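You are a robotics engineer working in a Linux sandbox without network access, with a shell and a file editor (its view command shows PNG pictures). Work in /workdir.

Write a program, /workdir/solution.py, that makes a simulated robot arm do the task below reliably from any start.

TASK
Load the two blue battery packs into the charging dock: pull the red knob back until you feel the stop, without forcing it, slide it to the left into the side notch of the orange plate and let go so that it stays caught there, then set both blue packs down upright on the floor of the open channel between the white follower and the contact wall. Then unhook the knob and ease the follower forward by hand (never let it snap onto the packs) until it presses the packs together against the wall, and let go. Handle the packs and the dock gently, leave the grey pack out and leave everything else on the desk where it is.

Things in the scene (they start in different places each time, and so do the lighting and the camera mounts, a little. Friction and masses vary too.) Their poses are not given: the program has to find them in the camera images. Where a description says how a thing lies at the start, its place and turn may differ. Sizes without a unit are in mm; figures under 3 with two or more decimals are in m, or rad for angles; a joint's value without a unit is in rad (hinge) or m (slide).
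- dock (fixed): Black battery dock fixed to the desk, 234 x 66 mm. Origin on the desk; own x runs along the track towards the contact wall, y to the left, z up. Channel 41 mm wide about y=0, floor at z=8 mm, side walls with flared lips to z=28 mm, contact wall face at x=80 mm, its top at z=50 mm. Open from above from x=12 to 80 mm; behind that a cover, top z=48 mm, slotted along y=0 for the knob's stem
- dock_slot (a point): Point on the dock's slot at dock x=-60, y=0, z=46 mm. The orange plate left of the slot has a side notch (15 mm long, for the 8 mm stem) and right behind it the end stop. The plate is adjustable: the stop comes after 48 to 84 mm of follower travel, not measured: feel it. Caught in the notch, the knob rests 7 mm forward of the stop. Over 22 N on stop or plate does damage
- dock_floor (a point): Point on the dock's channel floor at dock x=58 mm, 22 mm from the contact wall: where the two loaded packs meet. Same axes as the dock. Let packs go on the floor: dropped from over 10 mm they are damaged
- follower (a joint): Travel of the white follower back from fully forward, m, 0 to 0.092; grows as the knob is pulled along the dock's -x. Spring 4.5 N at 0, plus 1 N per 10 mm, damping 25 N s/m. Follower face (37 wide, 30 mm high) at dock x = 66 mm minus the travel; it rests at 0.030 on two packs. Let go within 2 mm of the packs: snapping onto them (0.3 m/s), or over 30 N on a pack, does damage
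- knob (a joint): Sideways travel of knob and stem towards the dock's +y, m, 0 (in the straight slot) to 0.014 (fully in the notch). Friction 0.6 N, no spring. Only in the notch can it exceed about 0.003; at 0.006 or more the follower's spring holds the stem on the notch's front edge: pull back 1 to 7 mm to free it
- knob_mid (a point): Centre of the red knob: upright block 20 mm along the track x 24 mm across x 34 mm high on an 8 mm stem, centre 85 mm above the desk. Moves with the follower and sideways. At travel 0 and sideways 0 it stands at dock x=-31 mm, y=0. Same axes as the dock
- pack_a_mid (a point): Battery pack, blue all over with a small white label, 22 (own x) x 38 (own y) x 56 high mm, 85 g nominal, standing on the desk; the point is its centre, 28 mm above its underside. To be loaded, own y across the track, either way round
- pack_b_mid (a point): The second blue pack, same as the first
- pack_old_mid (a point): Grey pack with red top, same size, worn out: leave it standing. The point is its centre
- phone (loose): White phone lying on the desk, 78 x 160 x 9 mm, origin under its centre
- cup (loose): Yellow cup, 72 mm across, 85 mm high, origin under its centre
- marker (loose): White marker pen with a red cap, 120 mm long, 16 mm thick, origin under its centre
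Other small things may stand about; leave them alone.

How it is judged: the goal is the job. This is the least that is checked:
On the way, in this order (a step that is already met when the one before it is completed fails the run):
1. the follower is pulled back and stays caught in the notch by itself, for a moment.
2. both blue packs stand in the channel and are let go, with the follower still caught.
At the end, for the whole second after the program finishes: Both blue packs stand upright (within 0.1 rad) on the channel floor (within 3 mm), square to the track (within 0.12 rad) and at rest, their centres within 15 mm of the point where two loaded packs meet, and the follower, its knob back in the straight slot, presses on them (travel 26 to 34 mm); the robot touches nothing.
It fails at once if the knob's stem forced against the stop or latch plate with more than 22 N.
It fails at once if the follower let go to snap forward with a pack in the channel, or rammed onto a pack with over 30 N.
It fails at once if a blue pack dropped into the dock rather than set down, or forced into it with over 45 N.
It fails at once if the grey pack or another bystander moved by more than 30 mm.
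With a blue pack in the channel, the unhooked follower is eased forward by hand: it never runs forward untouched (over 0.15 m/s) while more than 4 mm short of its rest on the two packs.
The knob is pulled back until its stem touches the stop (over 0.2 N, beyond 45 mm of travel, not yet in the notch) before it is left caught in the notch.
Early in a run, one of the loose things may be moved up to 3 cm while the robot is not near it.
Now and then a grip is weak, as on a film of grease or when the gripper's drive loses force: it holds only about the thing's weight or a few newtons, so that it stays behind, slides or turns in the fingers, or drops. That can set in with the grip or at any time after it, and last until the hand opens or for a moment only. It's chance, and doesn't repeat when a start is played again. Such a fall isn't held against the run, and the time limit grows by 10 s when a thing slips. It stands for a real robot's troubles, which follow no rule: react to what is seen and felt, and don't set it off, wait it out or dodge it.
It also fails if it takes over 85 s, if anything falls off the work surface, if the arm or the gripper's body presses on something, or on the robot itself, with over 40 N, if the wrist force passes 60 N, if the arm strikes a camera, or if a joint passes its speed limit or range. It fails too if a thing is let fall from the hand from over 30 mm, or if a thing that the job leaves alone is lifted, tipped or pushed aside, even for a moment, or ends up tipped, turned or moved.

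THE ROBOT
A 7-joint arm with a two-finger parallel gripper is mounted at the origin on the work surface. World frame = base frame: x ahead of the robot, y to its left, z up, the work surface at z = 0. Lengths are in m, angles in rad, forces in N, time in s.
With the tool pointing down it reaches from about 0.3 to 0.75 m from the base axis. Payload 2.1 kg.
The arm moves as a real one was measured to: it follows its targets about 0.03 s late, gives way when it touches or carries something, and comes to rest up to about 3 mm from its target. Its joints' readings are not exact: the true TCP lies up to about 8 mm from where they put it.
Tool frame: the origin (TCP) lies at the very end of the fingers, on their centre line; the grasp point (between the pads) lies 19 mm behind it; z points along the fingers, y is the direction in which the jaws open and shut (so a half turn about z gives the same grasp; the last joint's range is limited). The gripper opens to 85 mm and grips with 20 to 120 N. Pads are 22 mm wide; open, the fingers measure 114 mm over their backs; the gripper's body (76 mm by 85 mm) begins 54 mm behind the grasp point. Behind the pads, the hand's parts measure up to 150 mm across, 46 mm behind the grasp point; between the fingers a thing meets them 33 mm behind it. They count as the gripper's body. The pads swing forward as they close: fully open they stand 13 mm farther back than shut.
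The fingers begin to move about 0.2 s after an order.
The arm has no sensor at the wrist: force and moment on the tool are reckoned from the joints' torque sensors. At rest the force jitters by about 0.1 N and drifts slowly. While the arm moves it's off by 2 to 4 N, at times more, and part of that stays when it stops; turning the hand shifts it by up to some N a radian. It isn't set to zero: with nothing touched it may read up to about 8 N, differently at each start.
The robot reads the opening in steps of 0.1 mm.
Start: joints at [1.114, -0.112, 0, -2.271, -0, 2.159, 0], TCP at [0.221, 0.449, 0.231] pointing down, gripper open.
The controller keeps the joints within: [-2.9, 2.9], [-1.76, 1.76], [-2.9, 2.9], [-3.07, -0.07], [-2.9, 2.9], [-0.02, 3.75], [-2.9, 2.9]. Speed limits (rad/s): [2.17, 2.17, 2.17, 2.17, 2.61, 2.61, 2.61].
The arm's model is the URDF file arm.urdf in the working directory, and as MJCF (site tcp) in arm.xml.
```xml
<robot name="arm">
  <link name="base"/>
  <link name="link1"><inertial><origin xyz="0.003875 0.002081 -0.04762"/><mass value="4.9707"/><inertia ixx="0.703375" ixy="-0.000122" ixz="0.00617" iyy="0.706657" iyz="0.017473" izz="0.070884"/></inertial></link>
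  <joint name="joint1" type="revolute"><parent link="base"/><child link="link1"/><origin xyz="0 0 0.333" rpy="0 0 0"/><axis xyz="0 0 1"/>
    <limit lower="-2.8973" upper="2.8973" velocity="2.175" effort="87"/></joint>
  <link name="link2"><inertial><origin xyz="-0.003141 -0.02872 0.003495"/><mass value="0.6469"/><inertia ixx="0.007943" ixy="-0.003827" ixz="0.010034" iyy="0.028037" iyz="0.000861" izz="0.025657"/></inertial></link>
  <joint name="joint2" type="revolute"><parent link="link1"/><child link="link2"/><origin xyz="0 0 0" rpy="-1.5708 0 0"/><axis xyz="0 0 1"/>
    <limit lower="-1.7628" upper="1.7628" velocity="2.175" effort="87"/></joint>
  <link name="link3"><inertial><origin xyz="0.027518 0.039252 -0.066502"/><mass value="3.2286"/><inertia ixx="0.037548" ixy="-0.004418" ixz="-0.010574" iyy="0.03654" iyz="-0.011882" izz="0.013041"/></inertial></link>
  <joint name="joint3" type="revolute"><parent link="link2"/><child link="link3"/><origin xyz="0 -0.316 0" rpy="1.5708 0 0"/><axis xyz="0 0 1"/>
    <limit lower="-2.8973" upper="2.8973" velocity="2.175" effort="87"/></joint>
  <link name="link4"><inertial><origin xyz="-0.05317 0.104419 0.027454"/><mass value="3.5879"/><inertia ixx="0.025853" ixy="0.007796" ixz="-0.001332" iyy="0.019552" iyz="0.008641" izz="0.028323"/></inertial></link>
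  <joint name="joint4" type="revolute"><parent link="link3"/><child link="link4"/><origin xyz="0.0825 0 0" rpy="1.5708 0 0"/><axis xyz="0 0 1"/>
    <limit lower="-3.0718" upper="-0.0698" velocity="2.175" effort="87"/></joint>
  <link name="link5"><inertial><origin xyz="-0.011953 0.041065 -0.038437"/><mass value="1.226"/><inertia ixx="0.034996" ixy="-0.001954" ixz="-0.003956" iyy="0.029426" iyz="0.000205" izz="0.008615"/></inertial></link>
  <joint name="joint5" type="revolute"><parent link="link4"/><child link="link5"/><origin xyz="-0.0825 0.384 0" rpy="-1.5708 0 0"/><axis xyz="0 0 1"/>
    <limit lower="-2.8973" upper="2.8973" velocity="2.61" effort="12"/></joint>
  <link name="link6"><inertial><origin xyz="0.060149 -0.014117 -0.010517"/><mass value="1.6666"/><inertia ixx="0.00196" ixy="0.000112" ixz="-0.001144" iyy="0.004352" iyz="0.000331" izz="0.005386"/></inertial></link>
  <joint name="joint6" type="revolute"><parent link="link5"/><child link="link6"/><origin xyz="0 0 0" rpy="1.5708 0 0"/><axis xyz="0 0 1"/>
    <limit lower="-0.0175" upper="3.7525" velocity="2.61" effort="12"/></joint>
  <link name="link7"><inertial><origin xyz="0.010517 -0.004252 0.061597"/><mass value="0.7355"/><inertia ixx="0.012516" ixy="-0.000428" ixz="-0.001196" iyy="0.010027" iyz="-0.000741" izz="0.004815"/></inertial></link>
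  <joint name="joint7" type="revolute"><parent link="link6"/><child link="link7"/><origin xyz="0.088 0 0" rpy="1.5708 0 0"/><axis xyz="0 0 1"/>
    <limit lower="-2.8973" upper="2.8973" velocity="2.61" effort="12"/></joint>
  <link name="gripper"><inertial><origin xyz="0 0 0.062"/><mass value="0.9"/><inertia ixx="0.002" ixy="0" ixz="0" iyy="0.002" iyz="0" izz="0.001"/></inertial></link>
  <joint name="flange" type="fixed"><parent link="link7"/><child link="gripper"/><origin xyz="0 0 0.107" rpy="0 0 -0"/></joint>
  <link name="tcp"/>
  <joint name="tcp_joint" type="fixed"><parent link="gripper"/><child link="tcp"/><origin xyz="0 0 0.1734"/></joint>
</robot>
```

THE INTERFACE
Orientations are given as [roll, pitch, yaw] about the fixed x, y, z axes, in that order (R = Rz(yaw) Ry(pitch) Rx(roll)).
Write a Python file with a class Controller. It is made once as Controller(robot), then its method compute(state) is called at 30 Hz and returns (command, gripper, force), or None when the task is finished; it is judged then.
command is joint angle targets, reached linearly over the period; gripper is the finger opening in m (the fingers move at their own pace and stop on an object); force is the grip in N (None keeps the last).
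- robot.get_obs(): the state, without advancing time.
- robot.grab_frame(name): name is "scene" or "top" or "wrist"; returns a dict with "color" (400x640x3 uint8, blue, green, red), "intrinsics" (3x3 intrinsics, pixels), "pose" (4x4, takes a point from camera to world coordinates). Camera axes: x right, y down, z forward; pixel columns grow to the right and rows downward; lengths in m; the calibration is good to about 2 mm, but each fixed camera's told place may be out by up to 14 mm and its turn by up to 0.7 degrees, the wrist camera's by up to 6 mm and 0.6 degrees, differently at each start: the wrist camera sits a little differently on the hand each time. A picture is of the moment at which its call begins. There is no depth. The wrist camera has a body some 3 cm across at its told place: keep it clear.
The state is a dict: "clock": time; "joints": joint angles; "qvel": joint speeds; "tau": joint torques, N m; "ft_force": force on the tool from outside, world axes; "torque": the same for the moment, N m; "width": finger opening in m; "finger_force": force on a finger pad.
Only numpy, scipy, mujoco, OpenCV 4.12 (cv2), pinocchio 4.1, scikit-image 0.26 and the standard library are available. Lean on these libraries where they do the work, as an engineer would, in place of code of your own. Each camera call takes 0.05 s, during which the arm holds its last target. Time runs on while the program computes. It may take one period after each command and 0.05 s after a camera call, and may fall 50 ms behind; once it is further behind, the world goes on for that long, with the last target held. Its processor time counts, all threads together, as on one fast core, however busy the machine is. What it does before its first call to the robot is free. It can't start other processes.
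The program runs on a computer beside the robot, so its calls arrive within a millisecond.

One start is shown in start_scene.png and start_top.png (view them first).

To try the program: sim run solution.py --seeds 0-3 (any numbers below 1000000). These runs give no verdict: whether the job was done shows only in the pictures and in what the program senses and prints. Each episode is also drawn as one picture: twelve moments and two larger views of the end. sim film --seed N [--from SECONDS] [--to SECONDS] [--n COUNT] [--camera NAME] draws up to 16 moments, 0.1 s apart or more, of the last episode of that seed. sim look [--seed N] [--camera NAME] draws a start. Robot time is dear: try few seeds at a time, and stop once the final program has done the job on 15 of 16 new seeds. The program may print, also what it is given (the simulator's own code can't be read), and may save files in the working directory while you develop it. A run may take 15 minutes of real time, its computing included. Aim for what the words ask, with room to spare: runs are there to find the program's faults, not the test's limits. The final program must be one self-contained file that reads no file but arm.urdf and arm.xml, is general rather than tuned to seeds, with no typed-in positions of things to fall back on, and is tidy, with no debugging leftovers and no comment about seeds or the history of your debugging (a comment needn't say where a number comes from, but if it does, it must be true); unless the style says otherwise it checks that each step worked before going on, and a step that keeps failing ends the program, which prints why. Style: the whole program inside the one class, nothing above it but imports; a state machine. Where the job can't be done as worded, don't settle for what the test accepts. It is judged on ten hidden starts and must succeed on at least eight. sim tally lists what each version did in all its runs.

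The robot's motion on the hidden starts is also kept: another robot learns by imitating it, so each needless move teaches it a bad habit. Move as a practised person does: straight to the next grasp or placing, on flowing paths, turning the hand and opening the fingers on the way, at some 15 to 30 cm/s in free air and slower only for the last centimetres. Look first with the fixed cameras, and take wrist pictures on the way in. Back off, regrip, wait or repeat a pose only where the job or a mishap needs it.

View /workdir/start_scene.png

View /workdir/start_top.png

```bash
cd /workdir; ls -la; cat arm.xml; sim --help; nproc; python -V
```

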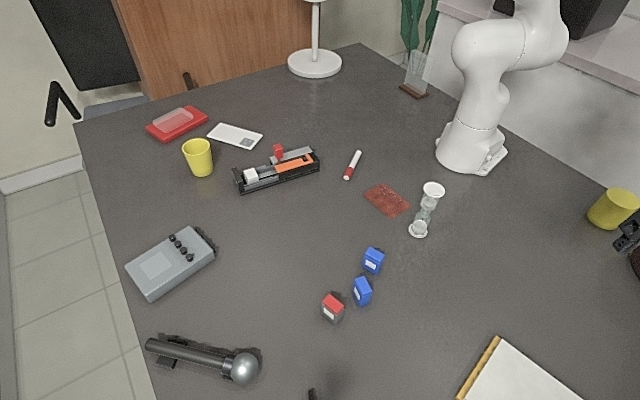

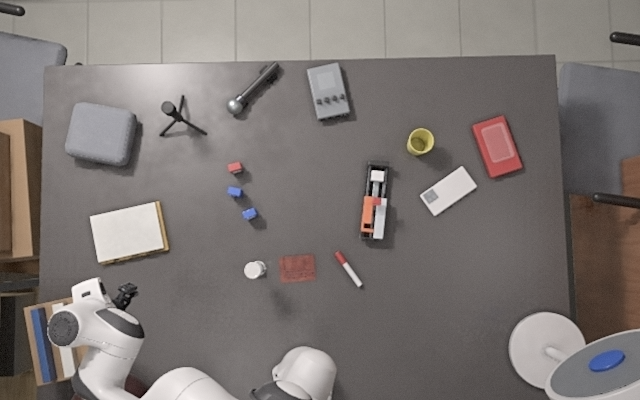

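```text
total 712
drwxr-xr-x  3 agent agent   4096 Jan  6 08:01 .
drwxr-xr-x 23 root  root    4096 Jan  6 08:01 ..
-rw-r--r--  1 agent agent   3563 Jan  1  1970 arm.urdf
-rw-r--r--  1 agent agent   2533 Jan  1  1970 arm.xml
drwxr-xr-x  2 agent agent   4096 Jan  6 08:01 pics
-rw-r--r--  1 agent agent 376346 Jan  1  1970 start_scene.png
-rw-r--r--  1 agent agent 328644 Jan  1  1970 start_top.png
<mujoco model="arm">
  <compiler angle="radian" eulerseq="XYZ"/>
  <worldbody>
    <body name="link1" pos="0 0 0.333" euler="0 0 0">
      <joint name="joint1" axis="0 0 1" range="-2.8973 2.8973" armature="0.123"/>
      <inertial pos="0.003875 0.002081 -0.04762" mass="4.9707" fullinertia="0.703375 0.706657 0.070884 -0.000122 0.00617 0.017473"/>
      <body name="link2" pos="0 0 0" euler="-1.5708 0 0">
        <joint name="joint2" axis="0 0 1" range="-1.7628 1.7628" armature="0.0255"/>
        <inertial pos="-0.003141 -0.02872 0.003495" mass="0.6469" fullinertia="0.007943 0.028037 0.025657 -0.003827 0.010034 0.000861"/>
        <body name="link3" pos="0 -0.316 0" euler="1.5708 0 0">
          <joint name="joint3" axis="0 0 1" range="-2.8973 2.8973" armature="0.111"/>
          <inertial pos="0.027518 0.039252 -0.066502" mass="3.2286" fullinertia="0.037548 0.03654 0.013041 -0.004418 -0.010574 -0.011882"/>
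          <body name="link4" pos="0.0825 0 0" euler="1.5708 0 0">
            <joint name="joint4" axis="0 0 1" range="-3.0718 -0.0698" armature="0.152"/>
            <inertial pos="-0.05317 0.104419 0.027454" mass="3.5879" fullinertia="0.025853 0.019552 0.028323 0.007796 -0.001332 0.008641"/>
            <body name="link5" pos="-0.0825 0.384 0" euler="-1.5708 0 0">
              <joint name="joint5" axis="0 0 1" range="-2.8973 2.8973" armature="0.0913"/>
              <inertial pos="-0.011953 0.041065 -0.038437" mass="1.226" fullinertia="0.034996 0.029426 0.008615 -0.001954 -0.003956 0.000205"/>
              <body name="link6" pos="0 0 0" euler="1.5708 0 0">
                <joint name="joint6" axis="0 0 1" range="-0.0175 3.7525" armature="0.111"/>
                <inertial pos="0.060149 -0.014117 -0.010517" mass="1.6666" fullinertia="0.00196 0.004352 0.005386 0.000112 -0.001144 0.000331"/>
                <body name="link7" pos="0.088 0 0" euler="1.5708 0 0">
                  <joint name="joint7" axis="0 0 1" range="-2.8973 2.8973" armature="0.0353"/>
                  <inertial pos="0.010517 -0.004252 0.061597" mass="0.7355" fullinertia="0.012516 0.010027 0.004815 -0.000428 -0.001196 -0.000741"/>
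                  <body name="gripper" pos="0 0 0.107" euler="0 0 -0">
                    <inertial pos="0 0 0.062" mass="0.9" diaginertia="0.002 0.002 0.001"/>
                    <site name="tcp" pos="0 0 0.1734"/>
                  </body>
                </body>
              </body>
            </body>
          </body>
        </body>
      </body>
    </body>
  </worldbody>
</mujoco>usage: sim [-h] {run,look,film,tally} ...

positional arguments:
  {run,look,film,tally}

options:
  -h, --help            show this help message and exit
4
Python 3.13.15
```

```bash
cd /workdir; for c in run look film tally; do sim $c --help; done; ls pics; for s in 0 1 2 3; do sim look --seed $s; done; sim look --seed 0 --camera wrist; ls pics
```

```text
usage: sim run [-h] [--seeds SEEDS] [--film] program

positional arguments:
  program

options:
  -h, --help     show this help message and exit
  --seeds SEEDS
  --film
usage: sim look [-h] [--seed SEED] [--camera CAMERA]

options:
  -h, --help       show this help message and exit
  --seed SEED
  --camera CAMERA
usage: sim film [-h] [--seed SEED] [--from START] [--to STOP] [--n N]
                [--camera CAMERA]

options:
  -h, --help       show this help message and exit
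  --seed SEED
  --from START
  --to STOP
  --n N
  --camera CAMERA
usage: sim tally [-h] [program]

positional arguments:
  program

options:
  -h, --help  show this help message and exit
picture: /workdir/pics/look_1.png
picture: /workdir/pics/look_2.png
picture: /workdir/pics/look_3.png
picture: /workdir/pics/look_4.png
picture: /workdir/pics/look_5.png
look_1.png
look_2.png
look_3.png
look_4.png
look_5.png
```

View /workdir/pics/look_1.png

View /workdir/pics/look_2.png

View /workdir/pics/look_5.png

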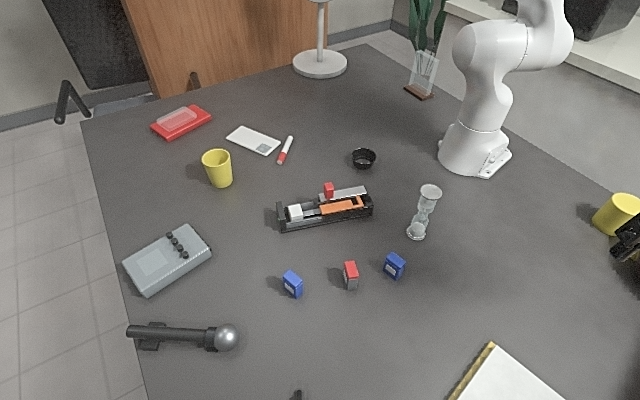

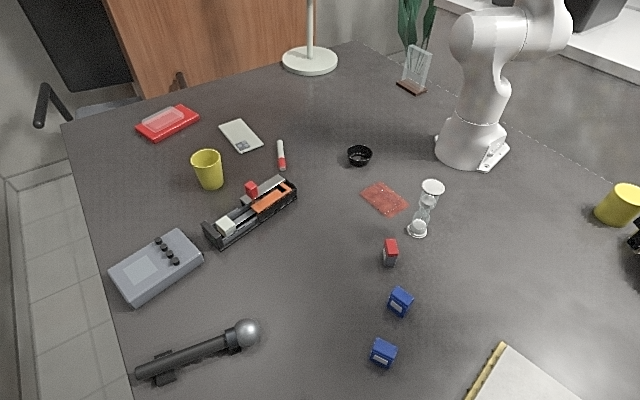

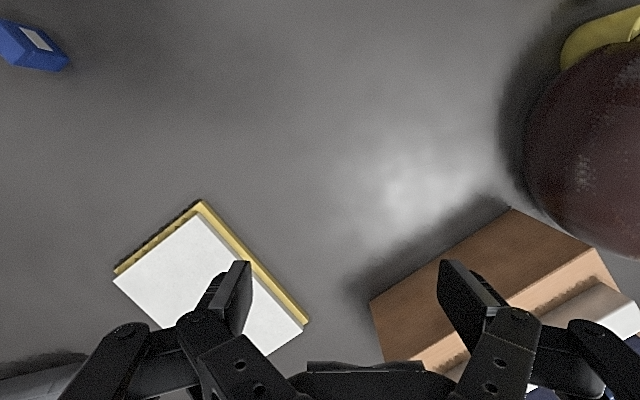

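```bash
cd /workdir; mkdir -p dev data; cat > dev/probe.py <<'E'
import numpy as np, pickle, time, os
class Controller:
    def __init__(s, robot):
        s.r=robot
    def compute(s, st):
        d={n:s.r.grab_frame(n) for n in ('scene','top','wrist')}
        d['st']=st
        k=len([f for f in os.listdir('/workdir/data') if f.startswith('start')])
        pickle.dump(d,open(f'/workdir/data/start{k}.pkl','wb'))
        if k==0:
            np.set_printoptions(precision=4,suppress=True)
            print(st)
            for n in ('scene','top','wrist'): print(n,{k:v for k,v in d[n].items() if k!='color'})
        return None
E
sim run dev/probe.py --seeds 0-0; ls data; for s in $(seq 0 11); do sim look --seed $s --camera top; done
```

```text
seed 0: ran (1.45 s)
  peaks (forces smoothed over 0.04 s; joint_speed as a share of its limit): {'wrist_N': 0.03, 'joint_speed': 0.0}
  printed:
    {'clock': 0.0, 'joints': array([ 1.114 , -0.1126,  0.    , -2.2731, -0.    ,  2.1587,  0.    ]), 'qvel': array([-0.0006, -0.0005, -0.0007,  0.0001,  0.    ,  0.0005,  0.0001]), 'tau': array([  0.6145, -27.7482,   0.484 ,  23.6183,   0.8113,   2.2945,
            -0.1936]), 'ft_force': array([ 2.1137,  2.0352, -3.2797]), 'torque': array([ 0.252 , -0.4826, -0.1377]), 'finger_force': 0.0, 'width': 0.08544500000000001}
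    scene {'intrinsics': array([[341.1618,   0.    , 312.2553],
           [  0.    , 341.1618, 201.3121],
           [  0.    ,   0.    ,   1.    ]]), 'pose': array([[-0.853 ,  0.3801, -0.3577,  0.7794],
           [ 0.5218,  0.6385, -0.5658,  0.4222],
           [ 0.0134, -0.6693, -0.7429,  0.6734],
           [ 0.    ,  0.    ,  0.    ,  1.    ]])}
    top {'intrinsics': array([[545.4119,   0.    , 312.9051],
           [  0.    , 545.4119, 201.871 ],
           [  0.    ,   0.    ,   1.    ]]), 'pose': array([[-0.013 , -0.9953,  0.0964,  0.3576],
           [-0.9999,  0.0129, -0.0016, -0.0461],
           [ 0.0003, -0.0964, -0.9953,  1.6647],
           [ 0.    ,  0.    ,  0.    ,  1.    ]])}
    wrist {'intrinsics': array([[312.2065,   0.    , 320.234 ],
           [  0.    , 312.2065, 198.2684],
           [  0.    ,   0.    ,   1.    ]]), 'pose': array([[-0.898 ,  0.422 ,  0.1242,  0.1973],
           [ 0.4399,  0.8611,  0.2549,  0.3802],
           [ 0.0006,  0.2836, -0.959 ,  0.3723],
           [ 0.    ,  0.    ,  0.    ,  1.    ]])}
1 run
start0.pkl
picture: /workdir/pics/look_6.png
picture: /workdir/pics/look_7.png
picture: /workdir/pics/look_8.png
picture: /workdir/pics/look_9.png
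picture: /workdir/pics/look_10.png
picture: /workdir/pics/look_11.png
picture: /workdir/pics/look_12.png
picture: /workdir/pics/look_13.png
picture: /workdir/pics/look_14.png
picture: /workdir/pics/look_15.png
picture: /workdir/pics/look_16.png
picture: /workdir/pics/look_17.png
```

```bash
cd /workdir; python -c "
import cv2,numpy as np
im=[cv2.imread(f'pics/look_{i}.png') for i in range(6,18)]
print(im[0].shape)
cv2.imwrite('pics/m.png',np.vstack([np.hstack(im[i:i+3]) for i in range(0,12,3)]))"
```

View /workdir/pics/m.png

```text
(400, 640, 3)
```

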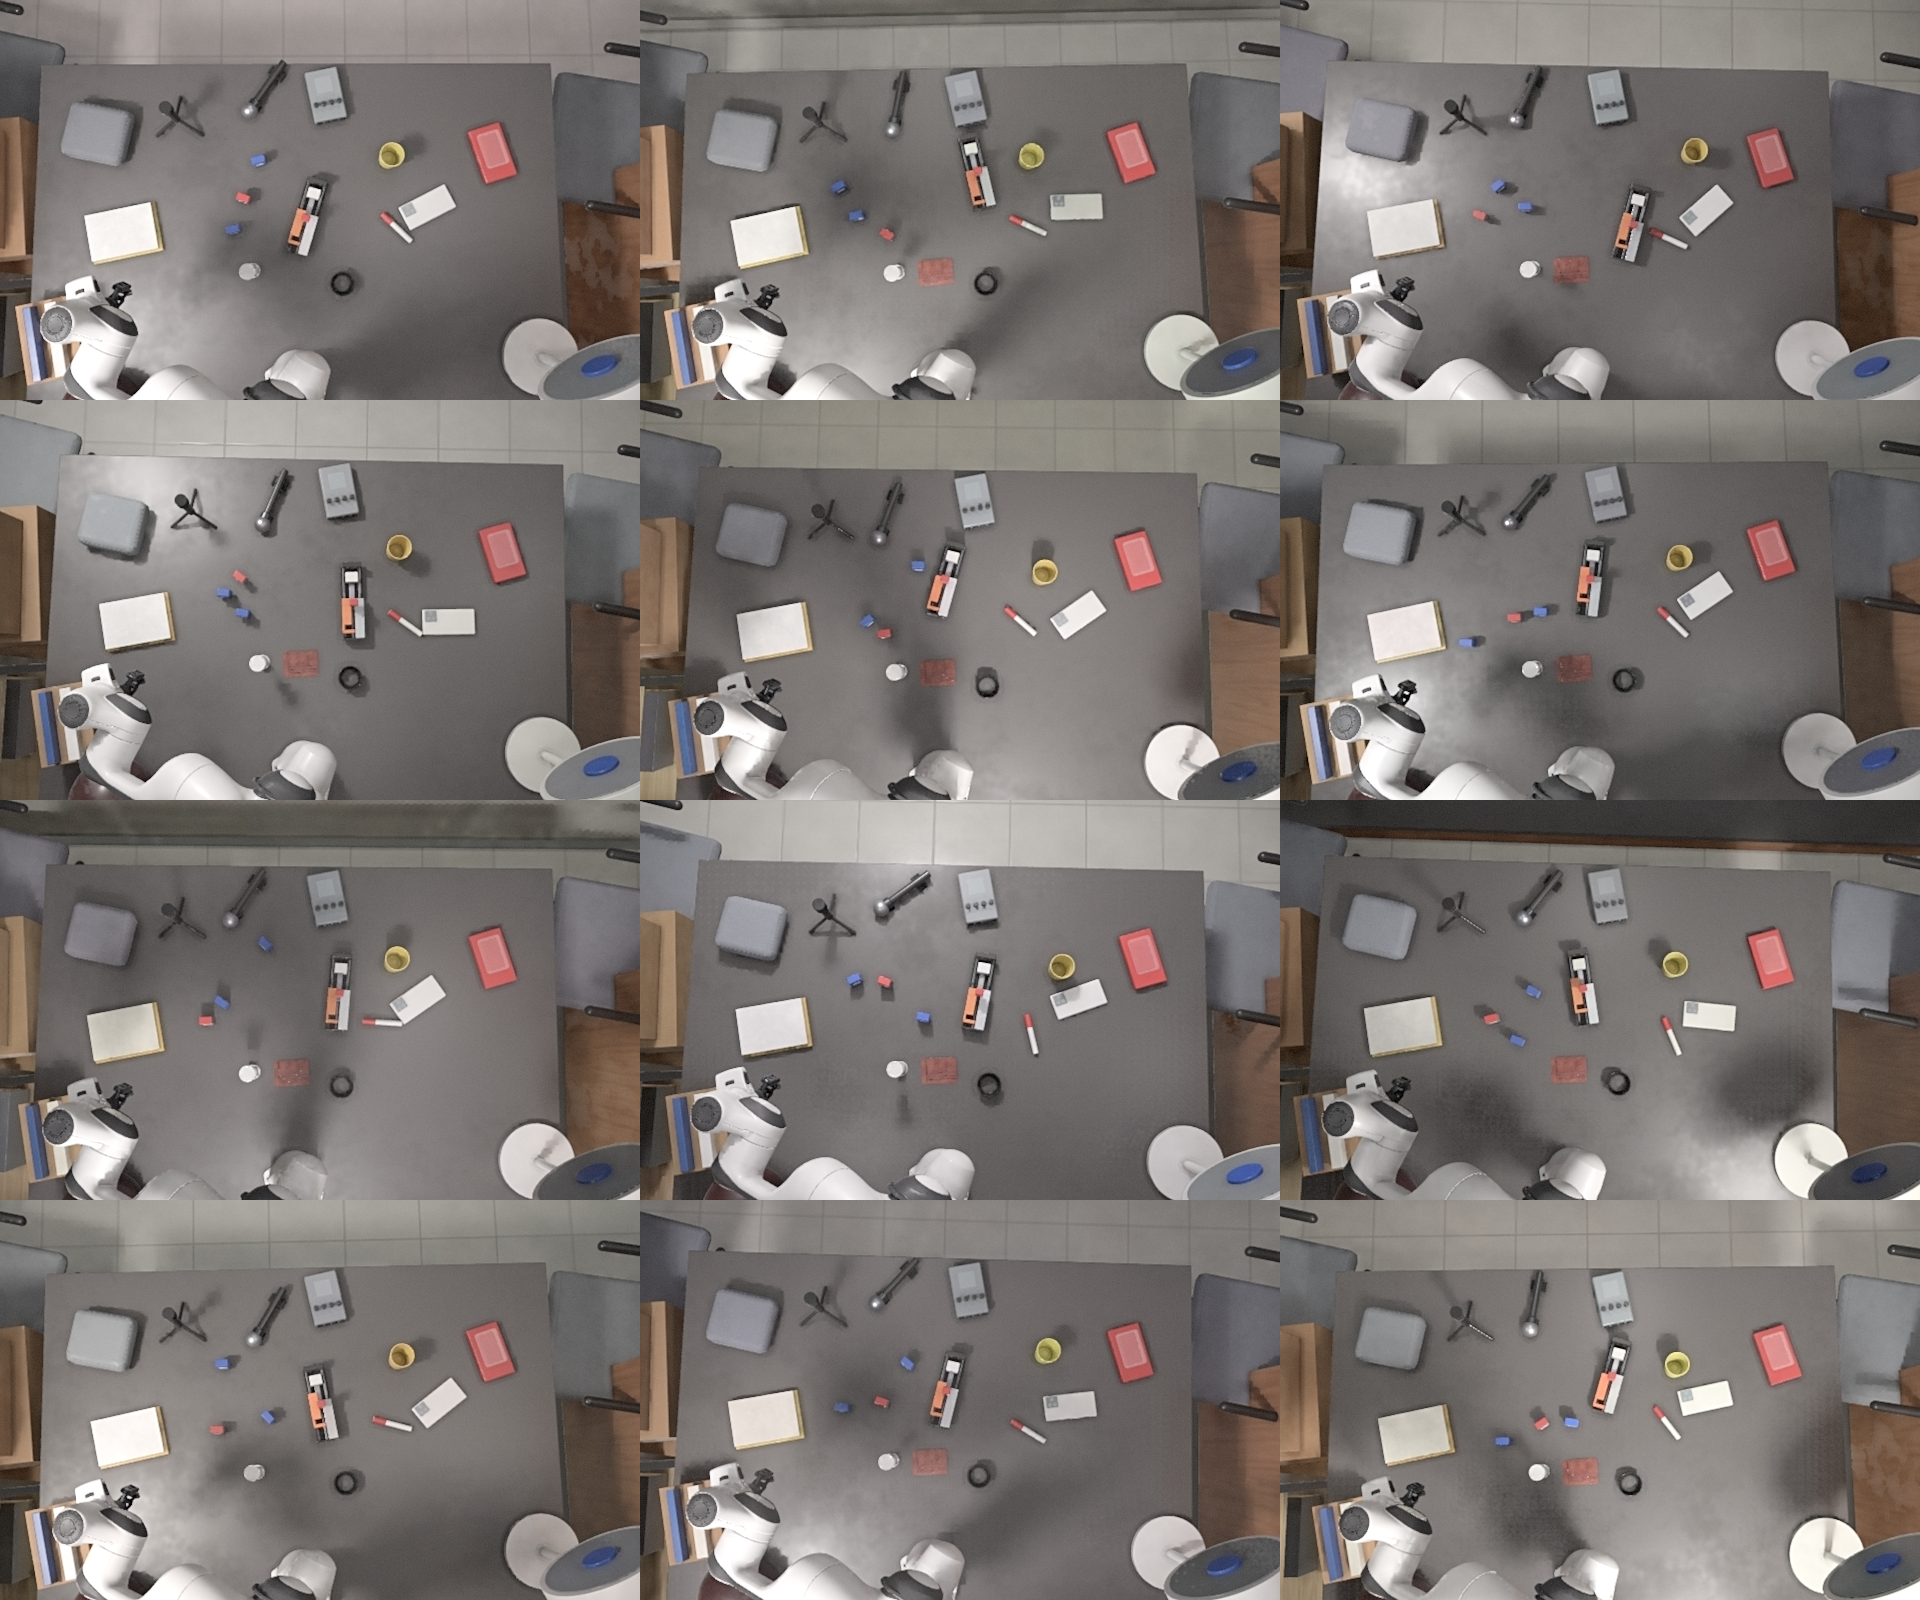

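```bash
cd /workdir; cat > dev/probe2.py <<'E'
import numpy as np, pickle, mujoco, cv2
from scipy.spatial.transform import Rotation as Rot
class Controller:
    def __init__(s, robot):
        s.r=robot; s.m=mujoco.MjModel.from_xml_path('arm.xml'); s.d=mujoco.MjData(s.m); s.g=s.run(); s.log=[]; s.pics=[]; s.w=0.085
    def fk(s,q):
        s.d.qpos[:]=q; mujoco.mj_kinematics(s.m,s.d); mujoco.mj_comPos(s.m,s.d)
        return s.d.site_xpos[0].copy(), s.d.site_xmat[0].reshape(3,3).copy()
    def ik(s,p,yaw,q):
        R=Rot.from_euler('xyz',[np.pi,0,yaw]).as_matrix(); q=q.copy()
        for i in range(5):
            p0,R0=s.fk(q); J=np.zeros((6,7)); mujoco.mj_jacSite(s.m,s.d,J[:3],J[3:],0)
            e=np.r_[p-p0,Rot.from_matrix(R@R0.T).as_rotvec()]
            c=[0,1,3,4,5,6]; q[c]+=np.linalg.solve(J[:,c],e)
        return q
    def compute(s,st):
        s.st=st
        try: next(s.g)
        except StopIteration:
            pickle.dump((s.log,s.pics),open('data/probe2.pkl','wb')); return None
        s.log.append((st,s.q.copy(),s.p.copy(),s.yaw))
        return s.q,s.w,40
    def move(s,p,yaw,T):
        p0,y0=s.p.copy(),s.yaw; n=int(T*30)
        for i in range(1,n+1):
            u=i/n; u=u**3*(10-15*u+6*u*u); s.p=p0+(np.array(p)-p0)*u; s.yaw=y0+(yaw-y0)*u
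            s.q=s.ik(s.p,s.yaw,s.q); yield
    def wait(s,n):
        for i in range(n): yield
    def snap(s,tag):
        st=s.r.get_obs(); f=s.r.grab_frame('wrist'); s.pics.append((tag,f,st))
    def back(s,f,uv,z):
        d=f['pose'][:3,:3]@np.linalg.solve(f['intrinsics'],[*uv,1]); o=f['pose'][:3,3]; return o+d*(z-o[2])/d[2]
    def run(s):
        s.q=s.st['joints'].copy(); s.p,R=s.fk(s.q); s.yaw=np.arctan2(R[1,0],R[0,0]); print(s.p,R,s.yaw)
        f=s.r.grab_frame('top'); s.snap('start')
        k=s.back(f,(306,217),0.1); fo=s.back(f,(314,191),0.04); pk=s.back(f,(233,230),0.05)
        dy=np.arctan2(*(fo-k)[1::-1]); print(k,fo,dy,pk)
        ex=np.array([np.cos(dy),np.sin(dy),0]); k[2]=0
        yield from s.move(k+[0,0,0.23],dy,2.2); yield from s.wait(8); s.snap('a')
        yield from s.move(k+[0,0,0.14],dy,0.8); yield from s.wait(8); s.snap('b')
        yield from s.move(k+0.08*ex+[0,0,0.125],dy,0.8); yield from s.wait(8); s.snap('c')
        s.w=0.038
        yield from s.move(k+0.15*ex+[0,0,0.125],dy,0.8); yield from s.wait(12); s.snap('d')
        s.w=0.0
        yield from s.move(k-0.03*ex+[0,0,0.125],dy,1.2); yield from s.wait(8); s.snap('e')
        s.w=0.06
        yield from s.move(k+[0,0,0.13],dy+np.pi/2,1.5); yield from s.wait(8); s.snap('f')
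        yield from s.move(k+[0,0,0.2],dy+np.pi/2,0.8); yield from s.wait(8); s.snap('g')
        s.w=0.085
        g=s.move(k+[0,0,0.13],dy-np.pi/2,2.6)
        for i,_ in enumerate(g):
            if i==25: s.snap('moving')
            yield
        yield from s.wait(8); s.snap('h')
        yield from s.move([pk[0],pk[1],0.17],0,1.6); yield from s.wait(8); s.snap('i')
        yield from s.move([pk[0],pk[1],0.1],0,0.8); yield from s.wait(8); s.snap('j')
E
sim run dev/probe2.py --seeds 0-0; python -c "
import cv2,numpy as np,pickle
log,pics=pickle.load(open('data/probe2.pkl','rb'))
im=[p[1]['color'] for p in pics]
cv2.imwrite('pics/m.png',np.vstack([np.hstack(im[i:i+3]) for i in range(0,12,3)]))"
```

View /workdir/pics/m.png

```text
seed 0: ran (17.91 s, 0.06 s of it while the program computed)
  peaks (forces smoothed over 0.04 s; joint_speed as a share of its limit): {'wrist_N': 1.89, 'joint_speed': 0.87}
  printed:
    [0.22009959 0.44783551 0.23073498] [[ 4.41052248e-01  8.97481099e-01 -7.69552677e-04]
     [ 8.97479608e-01 -4.41052918e-01 -1.63628592e-03]
     [-1.80794914e-03  3.10297488e-05 -9.99998365e-01]] 1.1140247425466496
    [ 0.46563485 -0.02813154  0.1       ] [ 0.54757713 -0.05235185  0.04      ] -0.2873947137341463 [0.43335272 0.18891553 0.05      ]
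seed 0 drawn, picture: /workdir/pics/film_2_0.png
1 run
```

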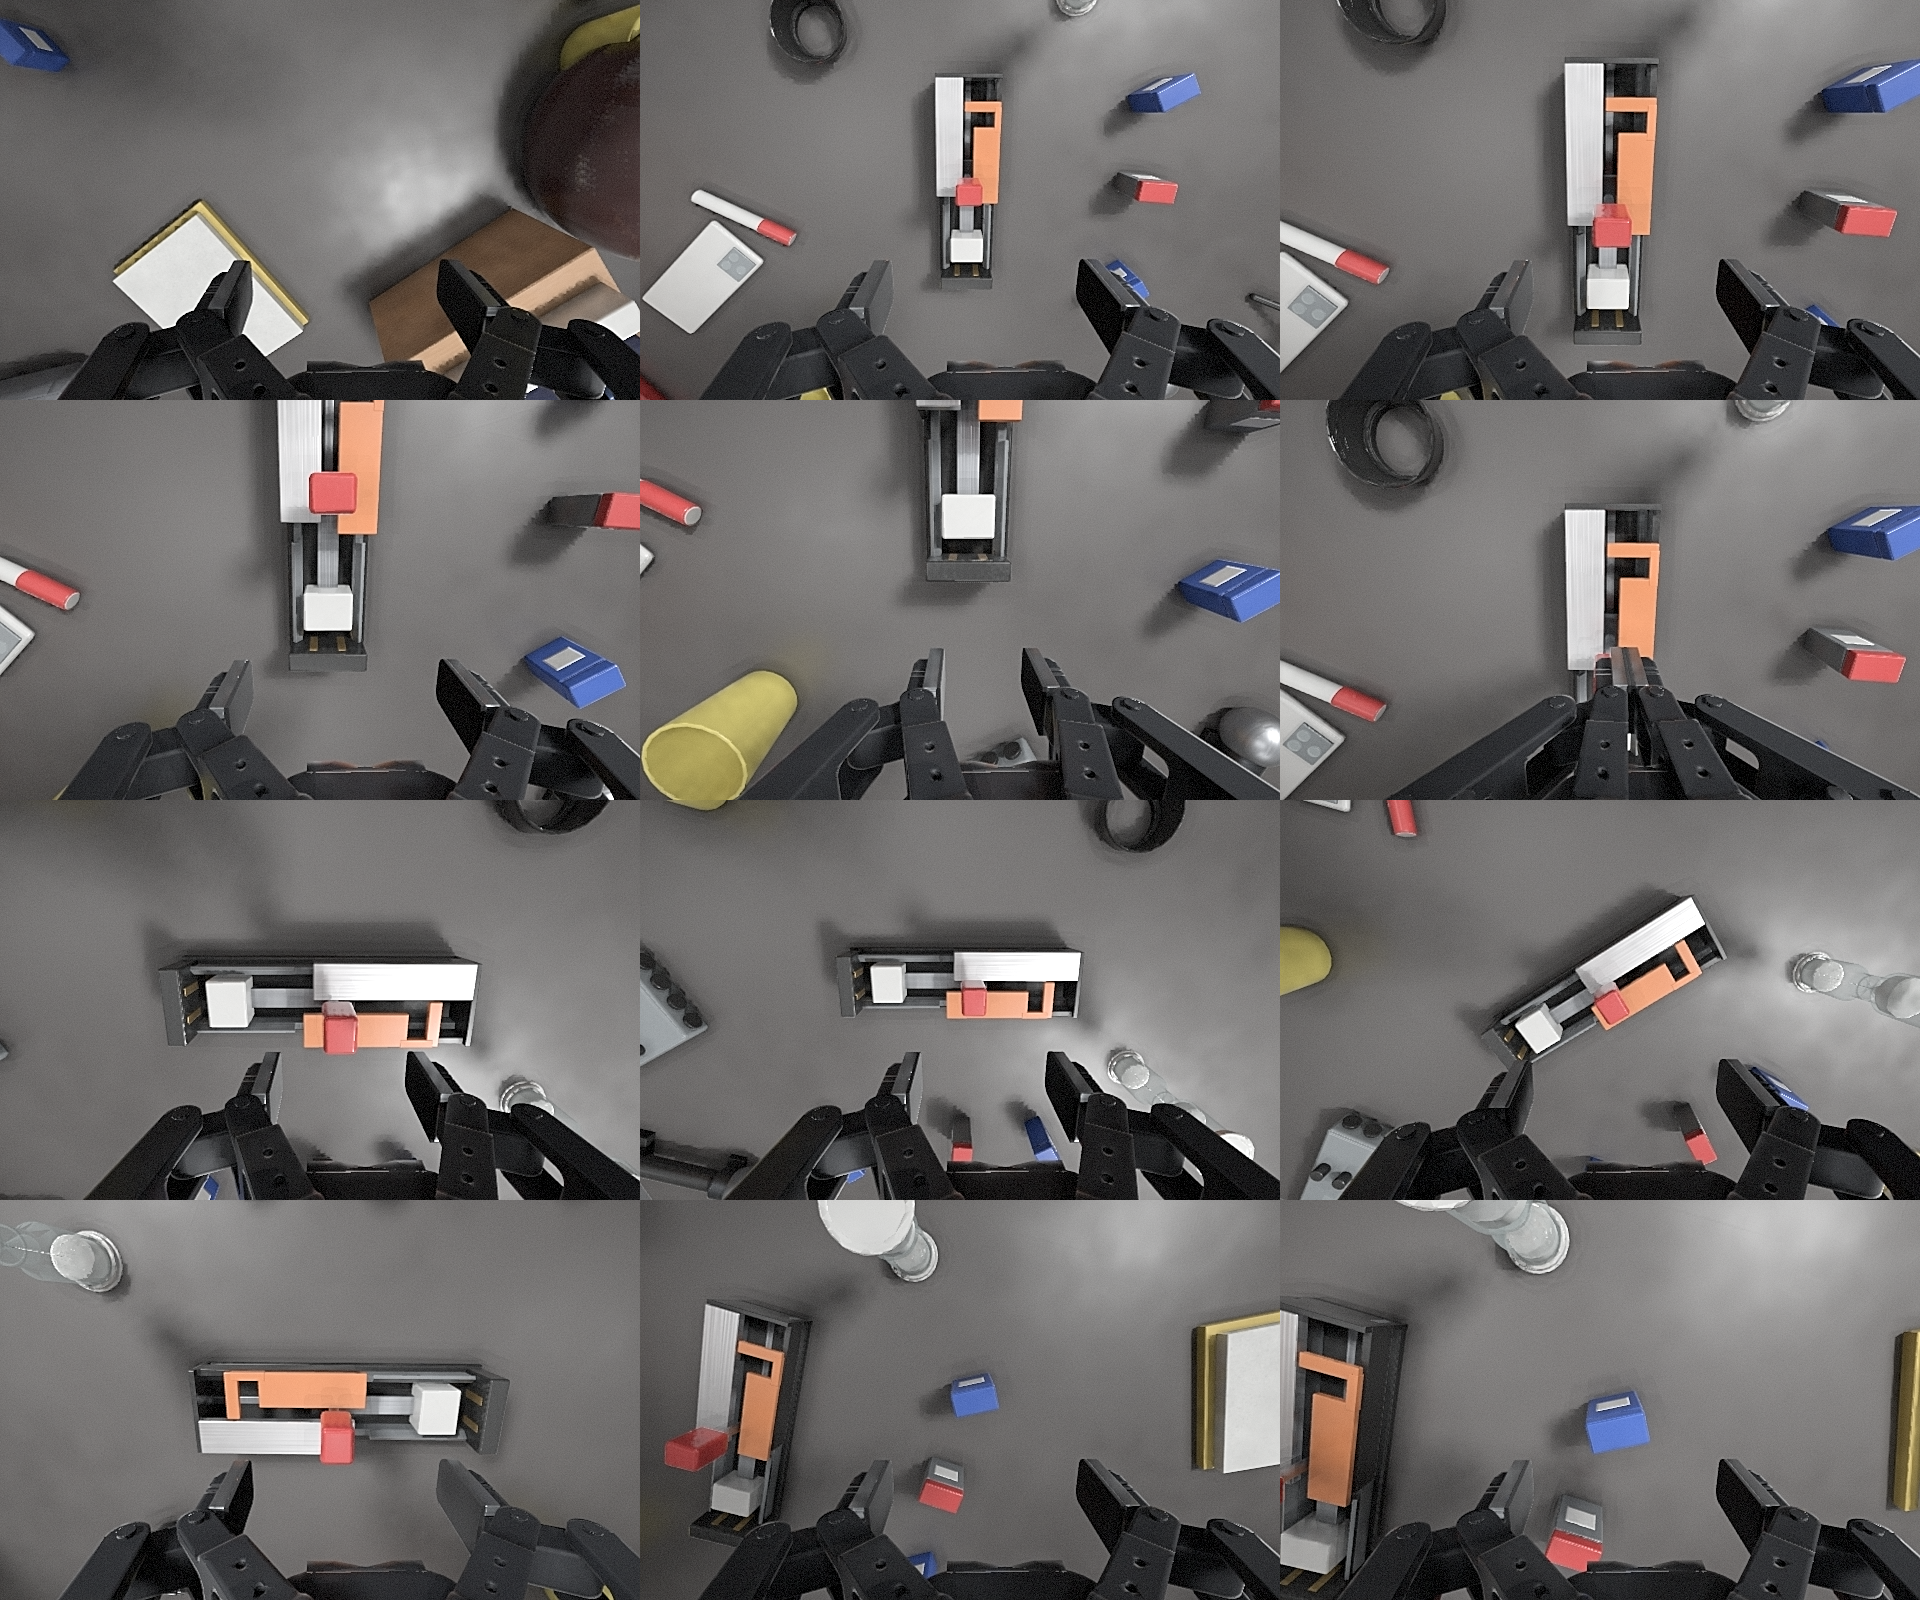

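```bash
cd /workdir; python -c "
import cv2,numpy as np,pickle
np.set_printoptions(precision=4,suppress=True,linewidth=150)
log,pics=pickle.load(open('data/probe2.pkl','rb'))
P={p[0]:p[1]['color'] for p in pics}
z=lambda t,x0,y0,w,h,k:cv2.resize(P[t][y0:y0+h,x0:x0+w],None,fx=k,fy=k,interpolation=cv2.INTER_CUBIC)
cv2.imwrite('pics/m.png',np.vstack([z('f',140,130,360,140,5),z('h',170,140,360,140,5)]))
cv2.imwrite('pics/m2.png',np.hstack([z('b',260,40,140,320,4),z('c',260,0,140,320,4),z('d',260,0,140,320,4)]))
import sys; sys.path.insert(0,'dev'); from probe2 import Controller
c=Controller(None)
for t,f,st in pics:
    p,R=c.fk(st['joints']); T=np.eye(4); T[:3,:3]=R; T[:3,3]=p
    X=np.linalg.inv(T)@f['pose']; print(t,p,X[:3,3],X[:3,2],st['ft_force'],st['width'])
print(X)
"
```

View /workdir/pics/m.png

View /workdir/pics/m2.png

```text
start [0.2201 0.4478 0.2307] [-0.0711  0.0094 -0.1415] [ 0.2853 -0.001   0.9584] [ 2.1134  2.019  -3.2873] 0.08544500000000001
a [ 0.465  -0.028   0.2294] [-0.0711  0.0094 -0.1415] [ 0.2853 -0.001   0.9584] [ 7.6213 -3.9835 -6.3739] 0.084985
b [ 0.4656 -0.0281  0.1395] [-0.0711  0.0094 -0.1415] [ 0.2853 -0.001   0.9584] [ 7.0115 -5.2271 -3.5861] 0.084985
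c [ 0.5428 -0.0507  0.1241] [-0.0711  0.0094 -0.1415] [ 0.2853 -0.001   0.9584] [ 7.3979 -5.606  -5.1446] 0.084985
d [ 0.6097 -0.0707  0.1242] [-0.0711  0.0094 -0.1415] [ 0.2853 -0.001   0.9584] [ 7.5038 -6.0056 -4.3871] 0.037950000000000005
e [ 0.4358 -0.0199  0.1249] [-0.0711  0.0094 -0.1415] [ 0.2853 -0.001   0.9584] [ 8.0643 -4.4235 -4.2484] 0.0
f [ 0.4648 -0.0282  0.1297] [-0.0711  0.0094 -0.1415] [ 0.2853 -0.001   0.9584] [-1.0521  2.1281 -3.9605] 0.06003
g [ 0.4653 -0.0284  0.1999] [-0.0711  0.0094 -0.1415] [ 0.2853 -0.001   0.9584] [ 0.3078  2.6735 -3.0465] 0.06003
moving [ 0.4644 -0.0288  0.1881] [-0.0711  0.0094 -0.1415] [ 0.2853 -0.001   0.9584] [ 2.4352  1.8943 -3.8361] 0.084985
h [ 0.4653 -0.0284  0.1306] [-0.0711  0.0093 -0.1415] [ 0.2853 -0.001   0.9584] [  1.1361 -13.1208  -3.2126] 0.084985
i [0.4331 0.188  0.1696] [-0.0711  0.0094 -0.1415] [ 0.2853 -0.001   0.9584] [ 7.1155 -3.8094 -3.8536] 0.084985
j [0.4333 0.1885 0.0995] [-0.0711  0.0094 -0.1415] [ 0.2853 -0.001   0.9584] [ 6.7936 -2.1479 -3.9334] 0.084985
[[-0.0013  0.9584  0.2853 -0.0711]
 [-1.     -0.001  -0.001   0.0094]
 [-0.0006 -0.2853  0.9584 -0.1415]
 [ 0.      0.      0.      1.    ]]
```

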